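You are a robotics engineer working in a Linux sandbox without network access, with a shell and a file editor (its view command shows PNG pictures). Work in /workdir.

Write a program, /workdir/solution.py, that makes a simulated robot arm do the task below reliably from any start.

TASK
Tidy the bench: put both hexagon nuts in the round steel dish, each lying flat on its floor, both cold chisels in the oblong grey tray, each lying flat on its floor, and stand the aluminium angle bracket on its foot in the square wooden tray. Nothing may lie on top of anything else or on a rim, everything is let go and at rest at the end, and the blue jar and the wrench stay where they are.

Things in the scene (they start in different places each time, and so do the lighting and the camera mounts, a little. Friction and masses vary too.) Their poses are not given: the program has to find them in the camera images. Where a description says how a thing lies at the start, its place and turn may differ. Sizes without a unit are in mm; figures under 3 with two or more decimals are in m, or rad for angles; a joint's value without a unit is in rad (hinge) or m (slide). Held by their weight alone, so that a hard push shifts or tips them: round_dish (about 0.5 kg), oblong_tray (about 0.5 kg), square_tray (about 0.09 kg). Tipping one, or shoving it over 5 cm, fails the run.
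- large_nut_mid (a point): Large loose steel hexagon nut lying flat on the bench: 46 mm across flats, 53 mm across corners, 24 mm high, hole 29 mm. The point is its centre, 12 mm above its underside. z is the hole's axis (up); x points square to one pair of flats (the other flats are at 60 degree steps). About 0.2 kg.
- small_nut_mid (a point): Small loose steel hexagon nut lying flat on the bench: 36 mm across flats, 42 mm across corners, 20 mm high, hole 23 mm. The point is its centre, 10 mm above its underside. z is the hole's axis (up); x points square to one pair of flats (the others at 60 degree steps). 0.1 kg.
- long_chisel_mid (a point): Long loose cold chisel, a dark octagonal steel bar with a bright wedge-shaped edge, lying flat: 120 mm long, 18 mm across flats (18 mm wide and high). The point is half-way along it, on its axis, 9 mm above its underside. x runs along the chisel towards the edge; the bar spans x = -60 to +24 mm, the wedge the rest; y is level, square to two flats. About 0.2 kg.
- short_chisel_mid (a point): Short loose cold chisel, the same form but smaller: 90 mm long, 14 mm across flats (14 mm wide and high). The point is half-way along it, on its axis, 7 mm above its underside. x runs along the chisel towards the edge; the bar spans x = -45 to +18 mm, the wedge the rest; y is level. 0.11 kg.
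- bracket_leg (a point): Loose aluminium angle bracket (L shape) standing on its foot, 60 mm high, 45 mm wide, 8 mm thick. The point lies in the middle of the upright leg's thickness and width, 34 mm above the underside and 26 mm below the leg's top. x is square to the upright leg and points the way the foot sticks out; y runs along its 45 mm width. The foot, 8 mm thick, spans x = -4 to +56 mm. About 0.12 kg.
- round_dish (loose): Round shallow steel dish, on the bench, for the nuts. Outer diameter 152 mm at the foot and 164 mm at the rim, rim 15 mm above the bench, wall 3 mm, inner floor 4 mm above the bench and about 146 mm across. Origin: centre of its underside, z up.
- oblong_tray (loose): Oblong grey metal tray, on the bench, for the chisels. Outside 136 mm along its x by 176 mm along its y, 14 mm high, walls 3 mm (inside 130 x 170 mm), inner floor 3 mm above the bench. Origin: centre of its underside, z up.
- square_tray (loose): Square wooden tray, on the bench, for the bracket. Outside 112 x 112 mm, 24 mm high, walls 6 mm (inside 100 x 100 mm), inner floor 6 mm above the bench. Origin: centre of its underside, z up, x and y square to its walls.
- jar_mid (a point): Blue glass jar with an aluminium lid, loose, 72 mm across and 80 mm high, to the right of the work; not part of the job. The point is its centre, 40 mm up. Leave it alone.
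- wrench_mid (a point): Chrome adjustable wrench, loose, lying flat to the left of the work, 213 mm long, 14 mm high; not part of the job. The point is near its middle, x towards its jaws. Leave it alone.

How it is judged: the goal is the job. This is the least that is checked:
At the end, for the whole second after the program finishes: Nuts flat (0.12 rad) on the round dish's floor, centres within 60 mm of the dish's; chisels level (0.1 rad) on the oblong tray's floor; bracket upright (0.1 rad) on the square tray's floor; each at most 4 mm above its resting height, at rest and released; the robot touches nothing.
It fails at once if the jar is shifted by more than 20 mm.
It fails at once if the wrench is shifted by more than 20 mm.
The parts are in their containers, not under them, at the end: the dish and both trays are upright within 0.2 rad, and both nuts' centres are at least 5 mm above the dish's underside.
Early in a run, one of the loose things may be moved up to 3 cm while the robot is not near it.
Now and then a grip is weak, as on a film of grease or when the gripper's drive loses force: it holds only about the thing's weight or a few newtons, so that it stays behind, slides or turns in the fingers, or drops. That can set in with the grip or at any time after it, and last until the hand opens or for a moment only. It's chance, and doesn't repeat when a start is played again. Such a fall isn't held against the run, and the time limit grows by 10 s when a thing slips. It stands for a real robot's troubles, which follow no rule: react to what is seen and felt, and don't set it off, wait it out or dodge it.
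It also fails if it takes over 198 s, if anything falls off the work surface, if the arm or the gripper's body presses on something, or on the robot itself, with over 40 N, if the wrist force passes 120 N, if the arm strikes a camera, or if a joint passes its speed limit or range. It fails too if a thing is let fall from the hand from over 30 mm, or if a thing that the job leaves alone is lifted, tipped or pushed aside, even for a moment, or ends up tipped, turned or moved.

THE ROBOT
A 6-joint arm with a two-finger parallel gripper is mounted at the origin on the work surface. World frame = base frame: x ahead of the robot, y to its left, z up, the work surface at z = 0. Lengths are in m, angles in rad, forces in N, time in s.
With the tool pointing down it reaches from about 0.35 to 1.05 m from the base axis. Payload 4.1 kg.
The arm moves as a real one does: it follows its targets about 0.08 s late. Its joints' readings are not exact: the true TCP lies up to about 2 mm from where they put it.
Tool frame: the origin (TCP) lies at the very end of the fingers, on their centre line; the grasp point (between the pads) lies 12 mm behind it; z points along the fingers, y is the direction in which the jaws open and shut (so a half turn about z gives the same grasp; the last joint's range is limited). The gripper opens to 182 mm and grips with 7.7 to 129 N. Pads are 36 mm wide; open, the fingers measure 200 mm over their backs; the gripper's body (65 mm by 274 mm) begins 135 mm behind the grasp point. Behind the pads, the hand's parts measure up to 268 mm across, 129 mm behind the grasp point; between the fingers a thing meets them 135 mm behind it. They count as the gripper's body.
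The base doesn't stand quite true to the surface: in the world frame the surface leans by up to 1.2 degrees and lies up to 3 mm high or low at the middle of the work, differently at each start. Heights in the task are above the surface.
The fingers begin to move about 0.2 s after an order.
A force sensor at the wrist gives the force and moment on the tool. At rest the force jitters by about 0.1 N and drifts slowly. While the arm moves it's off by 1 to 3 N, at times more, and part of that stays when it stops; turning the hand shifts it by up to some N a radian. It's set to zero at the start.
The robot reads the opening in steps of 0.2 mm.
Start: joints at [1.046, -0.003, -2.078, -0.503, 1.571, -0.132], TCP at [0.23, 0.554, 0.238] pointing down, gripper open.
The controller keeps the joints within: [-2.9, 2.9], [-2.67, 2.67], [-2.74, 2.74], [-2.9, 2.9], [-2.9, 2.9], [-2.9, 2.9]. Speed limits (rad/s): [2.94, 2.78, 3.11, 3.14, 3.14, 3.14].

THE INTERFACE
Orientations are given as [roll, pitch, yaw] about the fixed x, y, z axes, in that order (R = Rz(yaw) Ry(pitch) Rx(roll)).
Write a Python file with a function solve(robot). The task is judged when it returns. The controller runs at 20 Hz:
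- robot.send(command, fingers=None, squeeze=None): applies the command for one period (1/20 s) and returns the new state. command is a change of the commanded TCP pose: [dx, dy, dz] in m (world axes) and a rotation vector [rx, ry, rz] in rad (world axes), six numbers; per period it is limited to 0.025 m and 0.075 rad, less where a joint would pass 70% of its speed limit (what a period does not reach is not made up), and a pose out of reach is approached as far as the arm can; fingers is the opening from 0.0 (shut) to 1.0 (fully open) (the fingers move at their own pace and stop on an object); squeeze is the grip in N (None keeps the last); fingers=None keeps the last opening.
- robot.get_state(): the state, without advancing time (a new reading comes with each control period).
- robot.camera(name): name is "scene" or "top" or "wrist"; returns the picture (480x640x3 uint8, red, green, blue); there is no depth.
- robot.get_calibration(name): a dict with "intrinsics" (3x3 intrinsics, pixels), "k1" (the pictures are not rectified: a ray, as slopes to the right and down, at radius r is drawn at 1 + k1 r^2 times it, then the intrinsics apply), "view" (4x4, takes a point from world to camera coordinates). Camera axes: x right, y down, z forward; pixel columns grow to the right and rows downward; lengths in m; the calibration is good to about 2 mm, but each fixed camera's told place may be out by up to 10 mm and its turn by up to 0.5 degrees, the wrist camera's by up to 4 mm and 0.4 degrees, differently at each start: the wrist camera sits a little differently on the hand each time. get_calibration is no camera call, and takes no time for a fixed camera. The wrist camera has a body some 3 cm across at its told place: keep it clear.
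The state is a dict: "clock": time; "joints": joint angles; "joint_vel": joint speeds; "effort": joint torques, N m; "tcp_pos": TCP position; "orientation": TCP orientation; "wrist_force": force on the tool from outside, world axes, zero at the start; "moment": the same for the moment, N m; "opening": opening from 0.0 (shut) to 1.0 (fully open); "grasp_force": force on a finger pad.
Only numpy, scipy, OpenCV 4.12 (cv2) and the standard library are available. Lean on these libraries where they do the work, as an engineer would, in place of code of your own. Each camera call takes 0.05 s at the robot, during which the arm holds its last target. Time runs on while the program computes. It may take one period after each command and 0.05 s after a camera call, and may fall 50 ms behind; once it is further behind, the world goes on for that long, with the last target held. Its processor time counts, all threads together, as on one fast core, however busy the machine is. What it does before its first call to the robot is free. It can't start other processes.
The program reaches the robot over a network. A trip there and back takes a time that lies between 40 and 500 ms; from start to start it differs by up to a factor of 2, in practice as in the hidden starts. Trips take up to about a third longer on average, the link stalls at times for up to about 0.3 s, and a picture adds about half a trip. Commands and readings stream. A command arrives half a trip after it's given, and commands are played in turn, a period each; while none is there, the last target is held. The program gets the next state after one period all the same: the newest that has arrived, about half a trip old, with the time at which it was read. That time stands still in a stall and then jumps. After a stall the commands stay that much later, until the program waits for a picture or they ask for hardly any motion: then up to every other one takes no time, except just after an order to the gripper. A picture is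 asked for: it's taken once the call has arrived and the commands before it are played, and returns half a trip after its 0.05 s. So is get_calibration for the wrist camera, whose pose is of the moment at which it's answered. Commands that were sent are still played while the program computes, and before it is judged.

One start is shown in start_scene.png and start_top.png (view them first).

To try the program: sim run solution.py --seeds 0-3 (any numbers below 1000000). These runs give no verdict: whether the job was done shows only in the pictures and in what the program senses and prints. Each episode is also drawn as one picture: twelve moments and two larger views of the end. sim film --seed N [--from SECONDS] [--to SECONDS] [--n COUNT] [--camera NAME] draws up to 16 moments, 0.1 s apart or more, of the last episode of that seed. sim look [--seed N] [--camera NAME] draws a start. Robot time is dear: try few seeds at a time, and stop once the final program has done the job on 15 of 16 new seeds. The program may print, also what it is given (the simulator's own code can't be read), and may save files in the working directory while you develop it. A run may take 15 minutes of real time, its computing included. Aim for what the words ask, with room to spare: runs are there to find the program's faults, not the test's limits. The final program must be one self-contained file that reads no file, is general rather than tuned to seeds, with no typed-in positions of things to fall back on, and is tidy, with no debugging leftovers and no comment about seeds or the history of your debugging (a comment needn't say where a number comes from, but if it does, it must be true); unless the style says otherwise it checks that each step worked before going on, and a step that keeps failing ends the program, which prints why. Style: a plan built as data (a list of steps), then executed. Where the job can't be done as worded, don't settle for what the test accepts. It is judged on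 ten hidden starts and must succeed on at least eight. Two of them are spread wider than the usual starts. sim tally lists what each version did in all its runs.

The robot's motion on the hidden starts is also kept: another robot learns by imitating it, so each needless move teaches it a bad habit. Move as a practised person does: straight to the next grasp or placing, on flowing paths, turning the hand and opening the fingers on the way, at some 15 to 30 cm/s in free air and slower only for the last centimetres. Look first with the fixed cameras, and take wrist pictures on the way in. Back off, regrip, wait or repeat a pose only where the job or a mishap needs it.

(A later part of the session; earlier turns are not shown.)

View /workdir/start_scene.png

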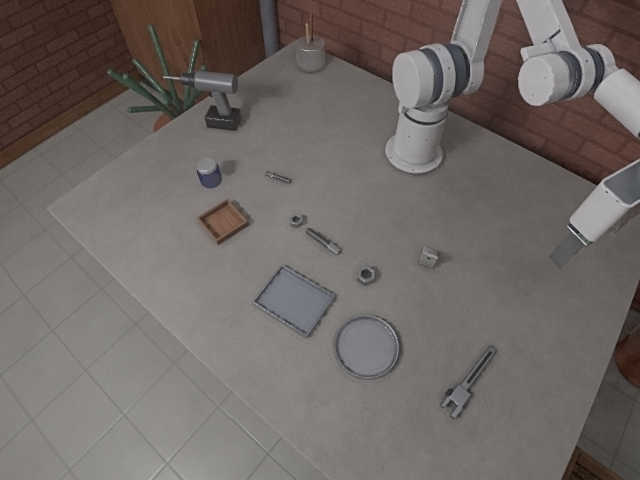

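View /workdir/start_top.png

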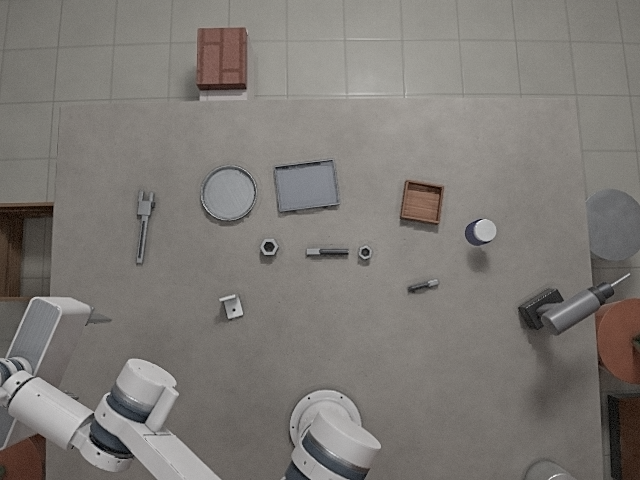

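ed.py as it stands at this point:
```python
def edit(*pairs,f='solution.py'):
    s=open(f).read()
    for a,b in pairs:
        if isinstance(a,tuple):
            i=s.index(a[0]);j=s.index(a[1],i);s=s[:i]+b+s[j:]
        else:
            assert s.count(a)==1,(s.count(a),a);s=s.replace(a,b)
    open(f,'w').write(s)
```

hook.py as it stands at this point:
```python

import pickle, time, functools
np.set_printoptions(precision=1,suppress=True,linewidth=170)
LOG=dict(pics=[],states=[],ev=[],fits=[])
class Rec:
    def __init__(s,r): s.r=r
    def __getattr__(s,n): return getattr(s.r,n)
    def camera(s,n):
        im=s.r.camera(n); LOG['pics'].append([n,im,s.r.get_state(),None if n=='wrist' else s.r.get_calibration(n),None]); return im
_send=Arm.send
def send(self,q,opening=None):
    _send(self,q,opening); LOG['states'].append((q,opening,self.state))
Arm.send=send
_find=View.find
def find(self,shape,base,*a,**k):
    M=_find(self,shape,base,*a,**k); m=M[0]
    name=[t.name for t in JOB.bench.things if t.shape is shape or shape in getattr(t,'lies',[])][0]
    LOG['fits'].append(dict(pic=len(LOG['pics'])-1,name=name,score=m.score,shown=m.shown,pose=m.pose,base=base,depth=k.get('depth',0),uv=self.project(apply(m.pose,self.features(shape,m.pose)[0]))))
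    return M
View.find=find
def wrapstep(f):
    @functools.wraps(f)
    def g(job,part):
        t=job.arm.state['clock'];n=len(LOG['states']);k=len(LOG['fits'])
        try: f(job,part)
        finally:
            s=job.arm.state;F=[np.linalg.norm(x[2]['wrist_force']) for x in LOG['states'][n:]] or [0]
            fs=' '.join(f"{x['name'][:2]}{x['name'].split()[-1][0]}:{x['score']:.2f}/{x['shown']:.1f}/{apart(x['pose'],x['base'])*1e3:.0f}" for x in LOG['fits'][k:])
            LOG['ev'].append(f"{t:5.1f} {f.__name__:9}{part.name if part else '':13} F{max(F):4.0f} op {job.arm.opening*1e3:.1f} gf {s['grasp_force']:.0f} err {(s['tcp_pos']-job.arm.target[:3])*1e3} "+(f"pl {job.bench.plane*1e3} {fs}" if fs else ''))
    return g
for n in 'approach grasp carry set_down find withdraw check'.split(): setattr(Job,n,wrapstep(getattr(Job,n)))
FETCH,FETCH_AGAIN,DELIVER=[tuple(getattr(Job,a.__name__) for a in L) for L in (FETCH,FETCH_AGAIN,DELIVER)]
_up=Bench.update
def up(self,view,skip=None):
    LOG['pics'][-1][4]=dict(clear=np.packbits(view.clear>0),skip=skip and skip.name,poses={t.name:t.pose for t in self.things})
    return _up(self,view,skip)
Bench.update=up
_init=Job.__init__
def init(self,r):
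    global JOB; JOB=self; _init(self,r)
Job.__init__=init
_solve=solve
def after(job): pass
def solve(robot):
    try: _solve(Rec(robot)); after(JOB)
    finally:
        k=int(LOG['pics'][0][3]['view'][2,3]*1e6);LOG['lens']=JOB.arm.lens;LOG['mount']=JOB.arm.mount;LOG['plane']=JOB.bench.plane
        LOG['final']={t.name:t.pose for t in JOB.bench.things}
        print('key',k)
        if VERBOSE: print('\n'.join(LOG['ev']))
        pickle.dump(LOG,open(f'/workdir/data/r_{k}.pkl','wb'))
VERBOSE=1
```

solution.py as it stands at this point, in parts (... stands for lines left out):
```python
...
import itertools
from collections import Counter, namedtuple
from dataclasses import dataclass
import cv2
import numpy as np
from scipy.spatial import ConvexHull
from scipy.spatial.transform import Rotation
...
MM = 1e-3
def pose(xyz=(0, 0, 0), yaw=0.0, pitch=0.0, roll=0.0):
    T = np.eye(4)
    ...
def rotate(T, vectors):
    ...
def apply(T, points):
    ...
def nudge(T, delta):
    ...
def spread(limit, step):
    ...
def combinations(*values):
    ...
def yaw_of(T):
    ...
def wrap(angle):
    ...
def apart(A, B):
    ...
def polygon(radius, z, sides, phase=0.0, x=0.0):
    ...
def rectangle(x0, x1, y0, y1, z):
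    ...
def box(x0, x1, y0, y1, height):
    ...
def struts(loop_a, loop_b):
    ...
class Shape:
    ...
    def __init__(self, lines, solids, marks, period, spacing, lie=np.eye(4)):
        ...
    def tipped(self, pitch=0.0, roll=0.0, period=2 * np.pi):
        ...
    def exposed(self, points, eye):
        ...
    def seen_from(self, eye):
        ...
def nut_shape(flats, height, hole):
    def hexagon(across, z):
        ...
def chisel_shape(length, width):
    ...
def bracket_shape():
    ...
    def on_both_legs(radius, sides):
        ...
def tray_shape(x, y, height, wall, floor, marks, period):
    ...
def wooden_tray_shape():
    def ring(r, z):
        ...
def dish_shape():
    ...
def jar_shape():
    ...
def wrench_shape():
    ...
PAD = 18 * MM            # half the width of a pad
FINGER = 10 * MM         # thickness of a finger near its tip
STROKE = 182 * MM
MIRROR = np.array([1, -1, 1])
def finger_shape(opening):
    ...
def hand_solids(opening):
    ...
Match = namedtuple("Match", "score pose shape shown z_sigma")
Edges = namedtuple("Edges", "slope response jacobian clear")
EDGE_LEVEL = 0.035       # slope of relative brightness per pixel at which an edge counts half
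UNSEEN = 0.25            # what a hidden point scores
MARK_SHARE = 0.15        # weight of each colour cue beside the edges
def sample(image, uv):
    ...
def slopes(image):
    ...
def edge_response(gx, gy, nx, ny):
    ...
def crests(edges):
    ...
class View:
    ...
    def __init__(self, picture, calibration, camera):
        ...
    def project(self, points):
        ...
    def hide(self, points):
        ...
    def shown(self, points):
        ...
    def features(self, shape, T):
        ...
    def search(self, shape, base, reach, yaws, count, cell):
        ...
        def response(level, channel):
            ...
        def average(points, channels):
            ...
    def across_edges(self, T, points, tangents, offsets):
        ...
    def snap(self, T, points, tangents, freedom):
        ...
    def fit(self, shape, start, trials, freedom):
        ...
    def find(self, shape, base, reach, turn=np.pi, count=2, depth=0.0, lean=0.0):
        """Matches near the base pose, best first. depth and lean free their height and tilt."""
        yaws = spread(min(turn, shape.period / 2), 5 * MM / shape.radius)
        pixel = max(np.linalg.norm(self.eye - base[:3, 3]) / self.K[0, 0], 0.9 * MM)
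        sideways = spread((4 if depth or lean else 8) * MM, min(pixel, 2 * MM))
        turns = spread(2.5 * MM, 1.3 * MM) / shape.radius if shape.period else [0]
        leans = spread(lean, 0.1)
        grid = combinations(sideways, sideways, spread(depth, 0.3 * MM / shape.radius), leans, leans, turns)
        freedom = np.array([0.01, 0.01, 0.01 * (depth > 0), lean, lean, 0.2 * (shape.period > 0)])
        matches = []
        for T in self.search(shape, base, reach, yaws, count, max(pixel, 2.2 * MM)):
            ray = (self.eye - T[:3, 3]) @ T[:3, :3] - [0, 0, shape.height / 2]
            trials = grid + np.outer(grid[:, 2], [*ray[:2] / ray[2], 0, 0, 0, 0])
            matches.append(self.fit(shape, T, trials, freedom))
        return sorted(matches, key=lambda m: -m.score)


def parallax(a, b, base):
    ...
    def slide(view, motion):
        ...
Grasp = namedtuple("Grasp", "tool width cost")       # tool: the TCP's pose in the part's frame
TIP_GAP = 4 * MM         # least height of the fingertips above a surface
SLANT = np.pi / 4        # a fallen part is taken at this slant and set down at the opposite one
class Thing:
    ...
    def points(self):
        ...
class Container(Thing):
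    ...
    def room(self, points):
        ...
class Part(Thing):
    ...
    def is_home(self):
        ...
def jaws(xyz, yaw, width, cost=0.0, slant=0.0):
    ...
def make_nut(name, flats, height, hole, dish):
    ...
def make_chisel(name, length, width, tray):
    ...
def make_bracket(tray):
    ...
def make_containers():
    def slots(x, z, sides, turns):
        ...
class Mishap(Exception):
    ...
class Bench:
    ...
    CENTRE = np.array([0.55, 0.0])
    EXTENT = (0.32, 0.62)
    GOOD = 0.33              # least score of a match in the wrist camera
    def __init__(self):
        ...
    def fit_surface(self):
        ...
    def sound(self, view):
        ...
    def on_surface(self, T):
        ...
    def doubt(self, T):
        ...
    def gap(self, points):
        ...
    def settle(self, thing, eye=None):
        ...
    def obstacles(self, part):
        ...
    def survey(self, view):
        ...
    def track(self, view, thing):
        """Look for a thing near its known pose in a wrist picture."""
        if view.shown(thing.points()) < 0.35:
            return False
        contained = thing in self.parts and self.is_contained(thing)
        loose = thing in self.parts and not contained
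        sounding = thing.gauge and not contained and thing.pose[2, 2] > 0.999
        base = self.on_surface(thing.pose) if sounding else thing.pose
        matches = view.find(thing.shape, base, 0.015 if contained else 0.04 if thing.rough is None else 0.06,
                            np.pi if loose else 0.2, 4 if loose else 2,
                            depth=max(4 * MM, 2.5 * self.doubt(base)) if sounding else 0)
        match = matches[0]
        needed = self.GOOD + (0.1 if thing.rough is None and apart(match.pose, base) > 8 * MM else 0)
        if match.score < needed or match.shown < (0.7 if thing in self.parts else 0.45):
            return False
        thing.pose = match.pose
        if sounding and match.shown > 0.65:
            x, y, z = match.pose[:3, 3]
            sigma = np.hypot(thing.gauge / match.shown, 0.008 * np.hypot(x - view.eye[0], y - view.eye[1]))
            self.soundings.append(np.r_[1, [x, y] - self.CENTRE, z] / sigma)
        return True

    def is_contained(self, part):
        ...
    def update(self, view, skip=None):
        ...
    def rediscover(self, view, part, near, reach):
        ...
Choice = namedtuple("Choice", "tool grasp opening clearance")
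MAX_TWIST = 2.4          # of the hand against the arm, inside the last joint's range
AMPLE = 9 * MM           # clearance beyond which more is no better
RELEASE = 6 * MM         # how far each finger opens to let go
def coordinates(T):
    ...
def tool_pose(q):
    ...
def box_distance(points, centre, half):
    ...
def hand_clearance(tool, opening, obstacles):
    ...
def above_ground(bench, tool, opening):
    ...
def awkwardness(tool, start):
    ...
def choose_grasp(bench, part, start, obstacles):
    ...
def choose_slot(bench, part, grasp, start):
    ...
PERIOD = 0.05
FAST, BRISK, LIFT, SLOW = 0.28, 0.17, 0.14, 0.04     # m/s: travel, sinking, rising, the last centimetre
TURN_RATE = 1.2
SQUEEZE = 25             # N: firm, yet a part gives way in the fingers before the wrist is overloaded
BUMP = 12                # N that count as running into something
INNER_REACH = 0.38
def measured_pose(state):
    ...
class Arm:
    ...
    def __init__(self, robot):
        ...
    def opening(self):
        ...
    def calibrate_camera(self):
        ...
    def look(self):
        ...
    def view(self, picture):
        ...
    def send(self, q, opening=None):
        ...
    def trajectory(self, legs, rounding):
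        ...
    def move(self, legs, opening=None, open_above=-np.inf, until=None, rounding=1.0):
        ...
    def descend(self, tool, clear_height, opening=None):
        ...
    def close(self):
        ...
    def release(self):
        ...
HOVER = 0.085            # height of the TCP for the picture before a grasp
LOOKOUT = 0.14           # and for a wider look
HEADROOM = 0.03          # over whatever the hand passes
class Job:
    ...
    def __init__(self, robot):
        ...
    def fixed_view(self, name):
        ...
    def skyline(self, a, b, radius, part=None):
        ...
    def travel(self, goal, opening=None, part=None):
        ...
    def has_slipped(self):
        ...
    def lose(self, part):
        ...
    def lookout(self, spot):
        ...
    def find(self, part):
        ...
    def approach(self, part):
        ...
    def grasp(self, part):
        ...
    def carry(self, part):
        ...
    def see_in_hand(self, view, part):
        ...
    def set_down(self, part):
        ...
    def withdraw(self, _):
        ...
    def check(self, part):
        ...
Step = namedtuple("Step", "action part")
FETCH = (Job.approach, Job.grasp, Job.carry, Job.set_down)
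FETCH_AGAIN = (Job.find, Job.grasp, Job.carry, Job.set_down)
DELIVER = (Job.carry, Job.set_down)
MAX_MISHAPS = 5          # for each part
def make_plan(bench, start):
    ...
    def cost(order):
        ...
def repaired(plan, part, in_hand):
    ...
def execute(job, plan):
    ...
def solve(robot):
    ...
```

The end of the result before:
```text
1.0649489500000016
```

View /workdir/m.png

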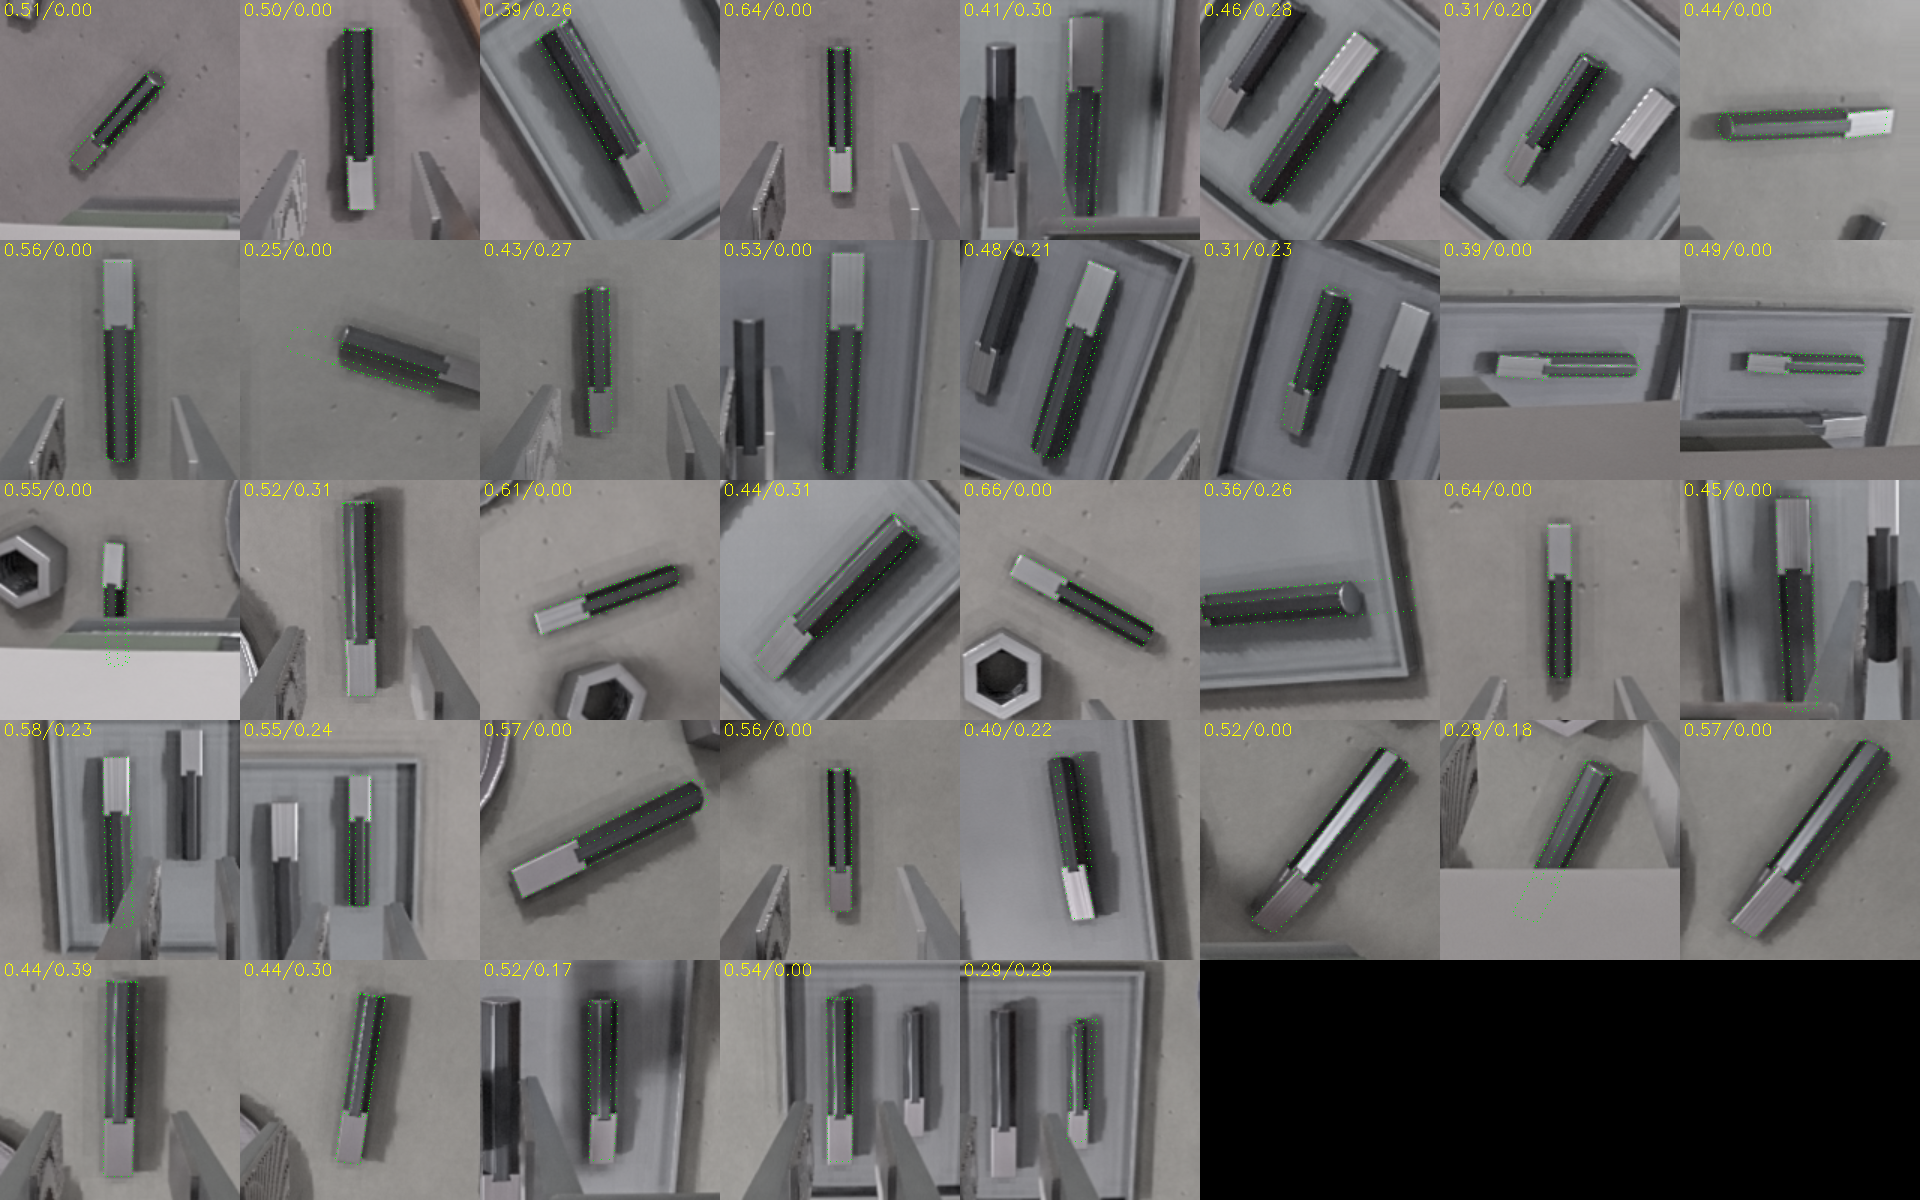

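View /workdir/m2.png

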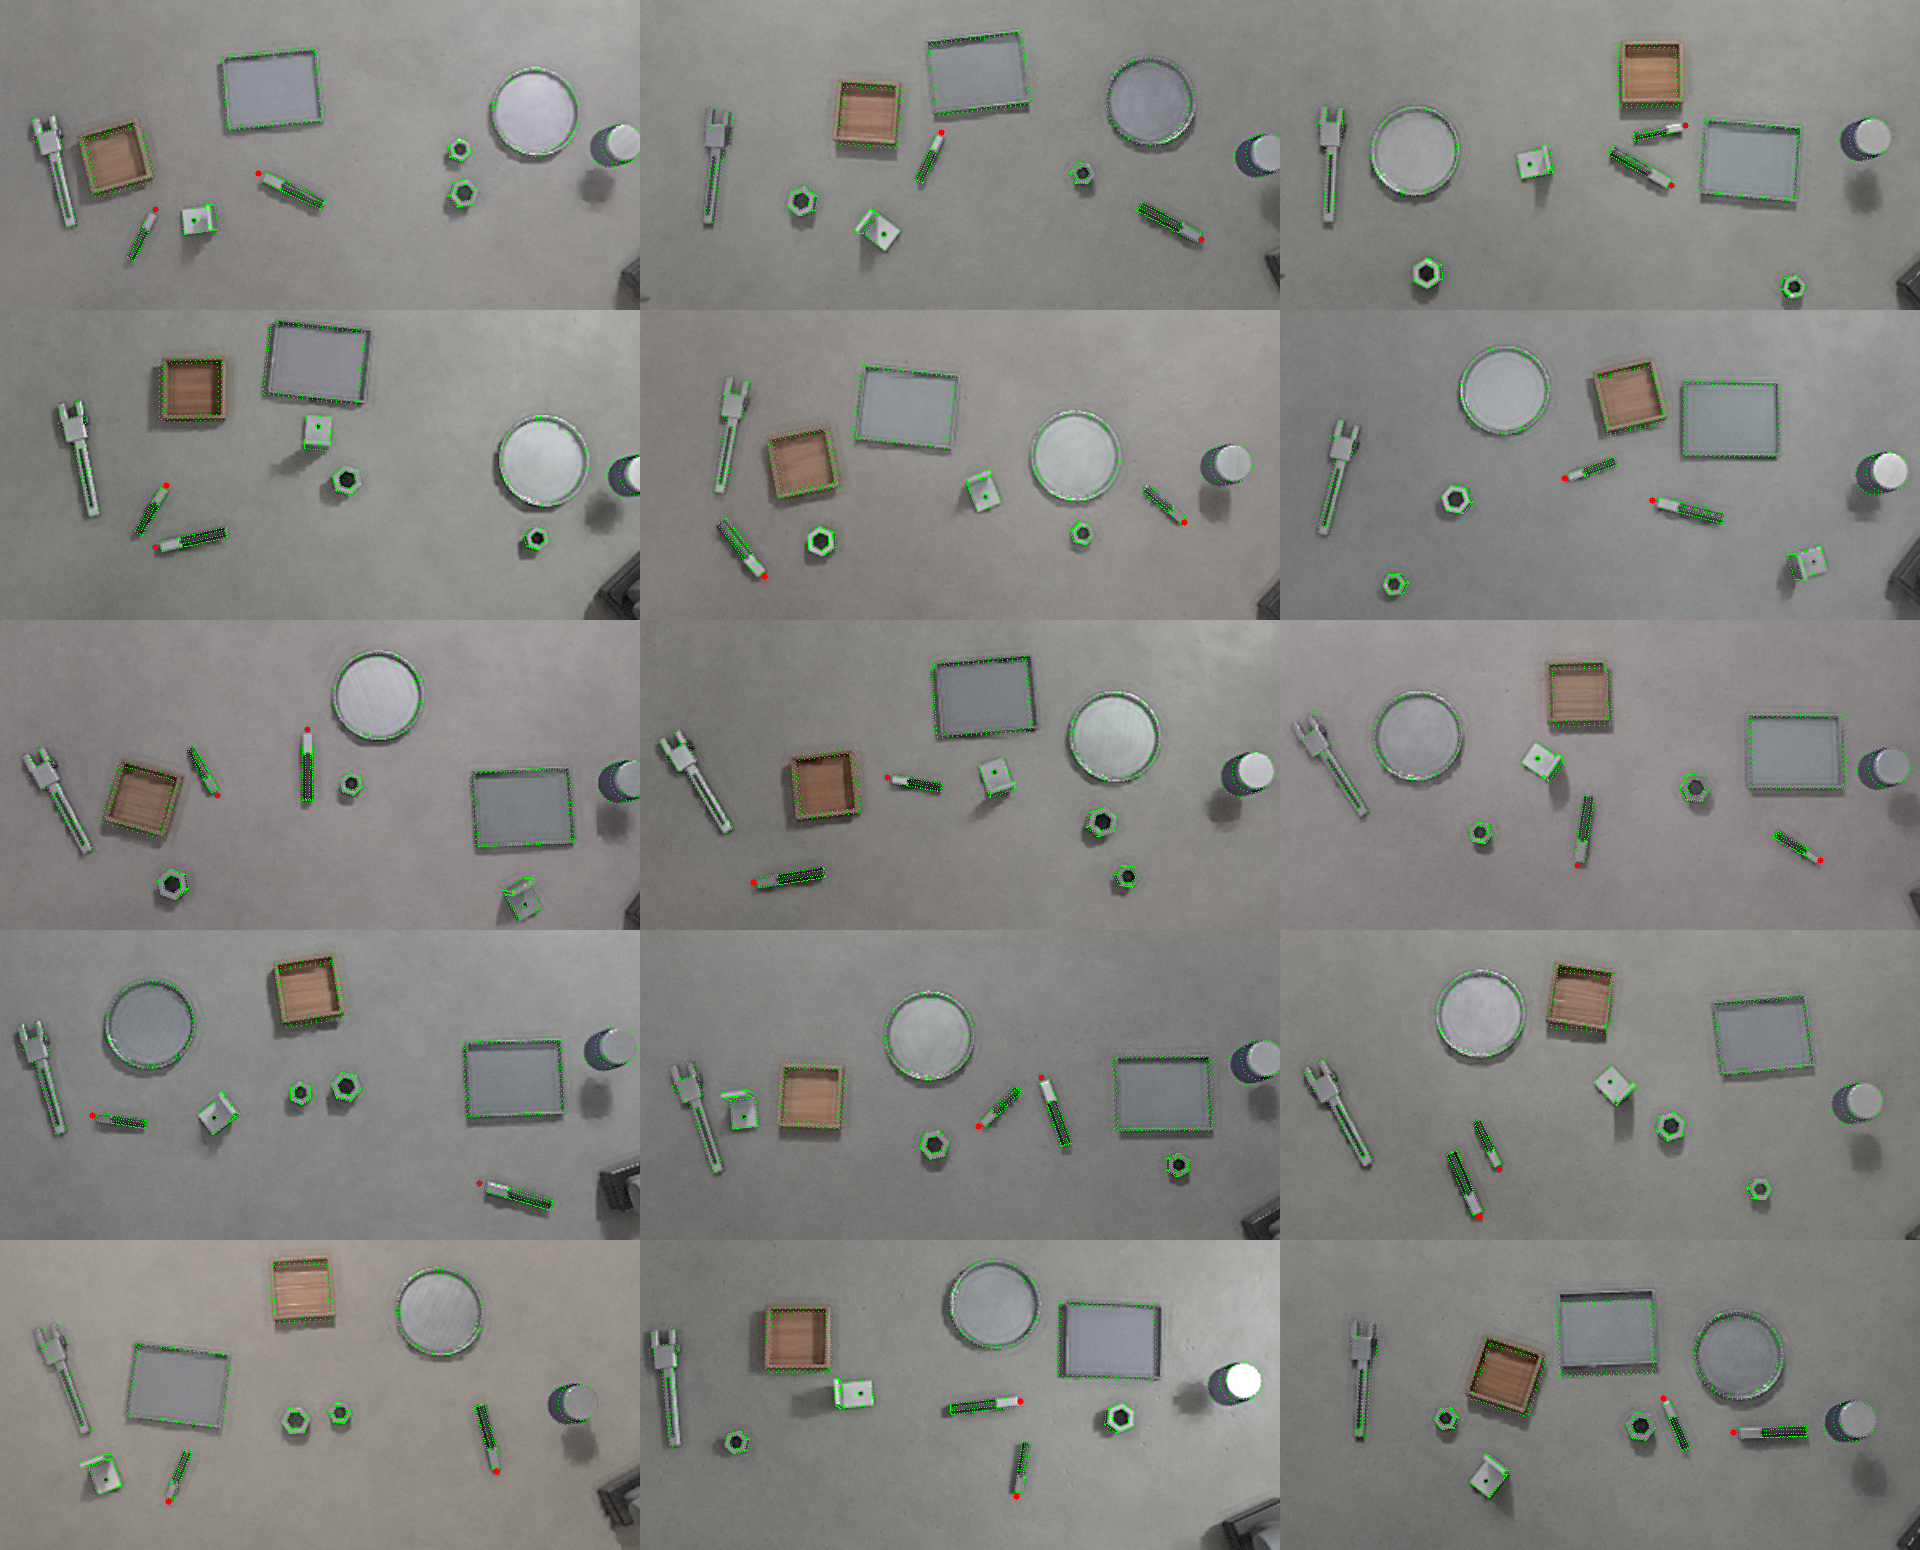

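```bash
cd /workdir; python3 - <<'E'
from ed import edit
edit((("        sideways = spread((4 if","        leans ="),'''        margin = (4 if depth or lean else 8) * MM
        sideways = spread(margin, min(pixel, 2 * MM))
        turns = spread(0.65 * margin, 1.3 * MM) / shape.radius if shape.period else [0]
'''),
("        for T in self.search(shape, base, reach, yaws, count, max(pixel, 2.2 * MM)):","        for T in [base, *self.search(shape, base, reach, yaws, count, max(pixel, 2.2 * MM))]:"),
("np.pi if loose else 0.2, 4 if loose else 2,","np.pi if loose else 0.2, 3 if loose else 1 if thing.rough is None else 2,"),
(("        match = matches[0]\n        needed","            return False\n        thing.pose"),'''
        def merit(m):
            return m.score - 0.05 * (thing.rough is None and apart(m.pose, base) > 8 * MM)

        match = max(matches, key=merit)
        if merit(match) < self.GOOD or match.shown < (0.75 if thing in self.parts else 0.45):
'''))
E
cat solution.py hook.py > dev.py; sim run dev.py --seeds 1-3
cat > truth.py <<'E'
import pickle,numpy as np,re
for k,pl in {1256977:[-1.497,1.215,14.039],1260841:[-1.613,-19.482,-1.772],1295142:[-1.913,16.634,5.627]}.items():
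  L=pickle.load(open(f'data/r_{k}.pkl','rb'))
  P=[np.array(re.search(r'pl \[(.*?)\]',e)[1].split(),float) for e in L['ev'] if 'pl [' in e and 'check' not in e]
  print(k,[round(float((e-pl)@[1,p[2]['tcp_pos'][0]-.55,p[2]['tcp_pos'][1]]),1) for e,p in zip(P,L['pics'][2:])])
E
python3 truth.py
```

```text
seed 1: ran (54.81 s, 2.9 s of it while the program computed)
  peaks (forces smoothed over 0.04 s; joint_speed as a share of its limit): {'wrist_N': 7.73, 'joint_speed': 0.37}
  printed:
    Done: every part was seen in its container.
    key 1260841
      2.2 approach bracket       F   2 op 50.0 gf 0 err [0.1 0.6 1. ] pl [  0.7 -14.7  -7.4] rod:0.37/0.4/14 sqt:0.61/1.0/16 wrw:0.50/0.8/5 smn:0.61/1.0/14 brb:0.42/1.0/14 loc:0.43/1.0/14
      5.4 grasp    bracket       F   8 op 8.0 gf 25 err [ 0.9 -0.   1.1] 
      7.7 carry    bracket       F   8 op 8.0 gf 25 err [ 0.  -0.1  1. ] pl [  0.3 -16.5  -6.9] sqt:0.54/0.7/1 wrw:0.40/0.5/10
     10.0 set_down bracket       F   3 op 14.3 gf 0 err [0.8 0.1 1.4] 
     11.8 approach small nut     F   2 op 68.1 gf 0 err [0.3 0.5 0.9] pl [  0.6 -16.9  -6.3] sqt:0.43/0.4/1 wrw:0.42/1.0/7 smn:0.62/1.0/1
     14.4 grasp    small nut     F   4 op 35.7 gf 25 err [0.4 0.5 1. ] 
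     16.5 carry    small nut     F   4 op 35.7 gf 25 err [0.  0.7 0.8] pl [  0.1 -18.7  -5.9] rod:0.42/0.8/6 obt:0.39/0.6/4
     20.2 set_down small nut     F   2 op 38.6 gf 0 err [ 2.  -0.2  2.2] 
     21.9 approach long chisel   F   2 op 50.0 gf 0 err [ 0.1 -0.5  1. ] pl [  0.  -18.6  -5.9] rod:0.45/1.0/3 obt:0.26/0.4/2 smn:0.56/1.0/4 loc:0.55/1.0/0 shc:0.29/1.0/2
     24.9 grasp    long chisel   F   3 op 17.7 gf 25 err [0.2 0.5 0.8] 
     27.1 carry    long chisel   F   3 op 17.7 gf 25 err [0.1 0.7 0.9] pl [ -0.6 -18.2  -5.3] obt:0.52/0.8/21 lan:0.57/1.0/25
     29.7 set_down long chisel   F   3 op 23.0 gf 0 err [ 0.9 -0.9  1.8] 
     31.4 approach short chisel  F   2 op 50.0 gf 0 err [ 0.2 -0.8  1.3] pl [ -0.8 -18.3  -5.2] lan:0.60/1.0/2 shc:0.42/1.0/3
     34.4 grasp    short chisel  F   4 op 13.4 gf 25 err [0.4 0.3 0.9] 
     36.5 carry    short chisel  F   6 op 13.4 gf 25 err [0.2 2.  0.8] pl [ -1.1 -18.8  -5. ] obt:0.53/0.7/2 loc:0.54/1.0/5 lan:0.54/1.0/4
     39.5 set_down short chisel  F   3 op 15.4 gf 0 err [-0.  -1.1  1.3] 
     41.2 approach large nut     F   2 op 78.0 gf 0 err [0.5 0.8 1. ] pl [ -1.1 -18.7  -4.8] obt:0.59/1.0/2 loc:0.48/1.0/2 shc:0.38/1.0/3 lan:0.52/1.0/1
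     43.6 grasp    large nut     F   3 op 45.8 gf 25 err [ 0.1 -0.1  0.9] 
     45.7 carry    large nut     F   4 op 45.8 gf 25 err [0.  0.3 1. ] pl [ -1.2 -18.6  -4.6] rod:0.42/0.6/2 obt:0.50/0.4/3 smn:0.56/0.5/2 shc:0.37/0.8/2
     48.8 set_down large nut     F   3 op 51.1 gf 0 err [0.8 2.1 1.3] 
     50.5 withdraw               F   2 op 57.8 gf 0 err [-0.   0.5  0.1] pl [ -1.1 -18.3  -4.7] rod:0.51/0.7/1 obt:0.50/0.6/2 lan:0.56/1.0/1 smn:0.57/1.0/3 brb:0.45/0.6/2 shc:0.47/1.0/0
     52.7 check    bracket       F   0 op 57.8 gf 0 err [-0.   0.5  0.1] pl [ -1.1 -18.3  -4.7] sqt:0.54/1.0/8 brb:0.55/1.0/1
seed 2: ran (63.53 s, 2.88 s of it while the program computed)
  peaks (forces smoothed over 0.04 s; joint_speed as a share of its limit): {'wrist_N': 12.86, 'joint_speed': 0.44}
  printed:
    carry failed for the long chisel: it slipped out of the fingers
    Done: every part was seen in its container.
    key 1256977
      2.1 approach large nut     F   2 op 78.0 gf 0 err [-0.   0.2  0.9] pl [-0.5 -5.9  1.6] obt:0.62/1.0/30 lan:0.62/1.0/6 smn:0.58/0.6/8
      6.0 grasp    large nut     F  12 op 45.8 gf 25 err [0.9 0.4 1.3] 
      8.1 carry    large nut     F  13 op 45.8 gf 25 err [-0.4  0.2  0.7] pl [-0.4  2.6  8.1] rod:0.41/0.7/8 wrw:0.40/0.6/13
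     11.7 set_down large nut     F   7 op 48.6 gf 0 err [0.9 2.4 2.4] 
     13.5 approach bracket       F   2 op 50.0 gf 0 err [0.1 0.3 0.6] pl [-0.4  2.4  6.8] rod:0.47/0.7/1 obt:0.53/0.4/3 lan:0.60/1.0/1 wrw:0.37/0.9/6 brb:0.48/1.0/5 shc:0.52/1.0/7
     16.0 grasp    bracket       F   6 op 8.0 gf 25 err [0.5 0.3 1. ] 
     18.2 carry    bracket       F   6 op 8.0 gf 25 err [-0.   0.4  1.1] pl [-1.2  2.4  8.4] sqt:0.57/0.7/0 jaj:0.39/0.9/1
     22.4 set_down bracket       F   2 op 12.0 gf 0 err [ 0.  -0.4  1.3] 
     24.0 approach long chisel   F   1 op 50.0 gf 0 err [1.1 0.6 1.8] pl [-1.9  1.6  9.9] sqt:0.51/1.0/1 brb:0.36/1.0/1 jaj:0.30/1.0/2 smn:0.55/1.0/2 loc:0.52/1.0/1
     26.9 grasp    long chisel   F   3 op 17.7 gf 25 err [0.4 0.6 0.8] 
     29.1 carry    long chisel   F   9 op 0.5 gf 0 err [ -6.9 -16.2 -19.6] 
     30.1 find     long chisel   F   2 op 90.0 gf 0 err [-0.   1.  -0.2] pl [-2.4  1.4 10. ] sqt:0.54/1.0/1 brb:0.39/1.0/1 jaj:0.32/1.0/2 smn:0.56/1.0/3 loc:0.52/1.0/4
     32.0 grasp    long chisel   F   4 op 17.7 gf 25 err [0.3 0.3 0.9] 
     34.6 carry    long chisel   F   3 op 17.7 gf 25 err [-0.1  0.9  0.6] pl [-2.4  2.4  9.3] obt:0.50/0.6/3
     37.6 set_down long chisel   F   3 op 21.8 gf 0 err [0.7 0.4 1.3] 
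     39.3 approach small nut     F   2 op 68.1 gf 0 err [0.4 0.5 0.7] pl [-2.2  2.9  8.8] obt:0.62/0.7/3 sqt:0.48/0.4/1 loc:0.52/0.9/2 smn:0.58/1.0/3
     41.7 grasp    small nut     F   6 op 35.7 gf 25 err [-0.1  0.1  0.8] 
     43.8 carry    small nut     F   6 op 35.7 gf 25 err [-0.4  0.6  0.8] pl [-2.1  3.1  8.7] rod:0.41/0.6/3 wrw:0.40/0.8/3
     47.4 set_down small nut     F   2 op 38.6 gf 0 err [0.5 0.6 1.3] 
     49.1 approach short chisel  F   2 op 50.0 gf 0 err [0.1 0.2 1.1] pl [-2.1  3.3  8.9] wrw:0.38/1.0/10 shc:0.64/1.0/2
     51.9 grasp    short chisel  F   3 op 13.8 gf 25 err [0.4 0.4 0.9] 
     54.0 carry    short chisel  F   6 op 13.8 gf 17 err [-0.1  0.5  0.8] pl [-2.1  3.2  8.9] obt:0.55/0.7/1 loc:0.51/0.9/1
     57.7 set_down short chisel  F   3 op 15.6 gf 0 err [ 0.5 -0.4  1.3] 
     59.4 withdraw               F   1 op 25.8 gf 0 err [-0.2  0.7  0. ] pl [-2.1  2.8  8.9] obt:0.59/0.8/1 loc:0.53/0.8/1 shc:0.52/1.0/4
     61.6 check    small nut     F   0 op 25.8 gf 0 err [-0.2  0.7  0. ] pl [-2.1  2.8  8.9] rod:0.36/1.0/11 smn:0.46/1.0/3
seed 3: ran (56.96 s, 3.06 s of it while the program computed)
  peaks (forces smoothed over 0.04 s; joint_speed as a share of its limit): {'wrist_N': 7.92, 'joint_speed': 0.37}
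  printed:
    Done: every part was seen in its container.
    key 1295142
      2.4 approach bracket       F   2 op 50.0 gf 0 err [-1.2 -0.3 -0.1] pl [-1.  18.8  0.9] rod:0.36/0.5/13 sqt:0.65/1.0/6 wrw:0.39/1.0/19 brb:0.45/1.0/6 shc:0.38/0.5/7
      5.1 grasp    bracket       F   4 op 8.0 gf 25 err [0.5 0.7 1. ] 
      7.5 carry    bracket       F   4 op 8.0 gf 25 err [0.1 0.4 0.8] pl [-1.  18.9  1.3] rod:0.40/0.8/2 sqt:0.55/0.8/1 wrw:0.32/0.5/4
     10.1 set_down bracket       F   3 op 13.3 gf 0 err [0.7 0.1 1.1] 
     11.8 approach large nut     F   2 op 78.0 gf 0 err [0.4 0.4 1. ] pl [-1.5 19.2  2.2] rod:0.44/1.0/2 lan:0.62/1.0/19 smn:0.55/1.0/0 loc:0.26/0.5/0 shc:0.34/0.4/1
     15.0 grasp    large nut     F   7 op 45.8 gf 25 err [0.1 0.2 0.8] 
     17.4 carry    large nut     F   7 op 45.8 gf 25 err [0.1 0.3 0.8] pl [-1.6 18.6  2. ] rod:0.34/0.8/1 sqt:0.61/1.0/0 brb:0.41/1.0/2
     20.0 set_down large nut     F   3 op 52.2 gf 0 err [0.7 0.5 1.2] 
     21.7 approach short chisel  F   2 op 50.0 gf 0 err [0.5 0.5 1.6] pl [-1.6 19.1  2.1] rod:0.45/0.6/1 sqt:0.55/1.0/0 lan:0.58/1.0/0 brb:0.41/1.0/1 wrw:0.37/0.4/6 loc:0.60/1.0/0 shc:0.56/1.0/1
     24.2 grasp    short chisel  F   3 op 13.6 gf 25 err [0.5 0.2 0.9] 
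     26.5 carry    short chisel  F   3 op 13.6 gf 25 err [0.  0.8 0.8] pl [-2.  18.7  3. ] obt:0.59/0.7/1 jaj:0.26/1.0/2
     30.8 set_down short chisel  F   3 op 20.2 gf 0 err [ 0.2 -0.2  1.4] 
     32.6 approach small nut     F   2 op 68.1 gf 0 err [0.3 0.5 0.5] pl [-2.1 18.4  3.2] obt:0.55/0.9/1 shc:0.63/1.0/1 jaj:0.38/0.5/1 smn:0.62/1.0/1
     35.0 grasp    small nut     F   3 op 35.7 gf 25 err [0.2 0.6 0.8] 
     37.3 carry    small nut     F   4 op 35.7 gf 25 err [0.  0.2 0.8] pl [-2.1 18.7  3. ] rod:0.35/0.6/1 sqt:0.51/0.4/1
     40.7 set_down small nut     F   3 op 37.5 gf 0 err [0.7 0.4 1.4] 
     42.4 approach long chisel   F   2 op 50.0 gf 0 err [ 0.4 -0.1  1.2] pl [-2.2 19.   2.9] rod:0.43/0.4/3 smn:0.34/0.6/2 loc:0.52/1.0/0
     45.2 grasp    long chisel   F   4 op 17.9 gf 25 err [-0.1  0.5  0.7] 
     47.4 carry    long chisel   F   5 op 17.9 gf 25 err [0.1 0.9 0.9] pl [-2.4 19.   3.1] obt:0.58/0.7/1 shc:0.41/1.0/0 jaj:0.28/0.9/2
     50.9 set_down long chisel   F   4 op 19.6 gf 0 err [0.6 0.  1.4] 
     52.5 withdraw               F   2 op 29.9 gf 0 err [0.  0.7 0.1] pl [-2.4 19.   3.2] obt:0.57/0.8/1 loc:0.56/1.0/2 shc:0.40/0.8/2 jaj:0.32/1.0/2
     54.9 check    small nut     F   0 op 29.9 gf 0 err [0.  0.7 0.1] pl [-2.4 19.   3.2] rod:0.35/1.0/1 smn:0.53/1.0/4
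seed 1 drawn, picture: /workdir/pics/film_43_1.png
seed 2 drawn, picture: /workdir/pics/film_43_2.png
seed 3 drawn, picture: /workdir/pics/film_43_3.png
3 run
1256977 [2.8, -0.7, -0.6, 2.7, 1.3, 0.8, -0.5, -0.1, -2.0, -3.0, 0.0, 0.0]
1260841 [1.0, 0.6, 0.2, 2.1, 1.7, 2.0, 1.1, 1.5, 1.4, 0.8, 1.0]
1295142 [-1.1, -0.1, 0.5, -0.1, -0.9, 1.0, 0.3, -0.4, -0.6, 0.7, 0.7]
```

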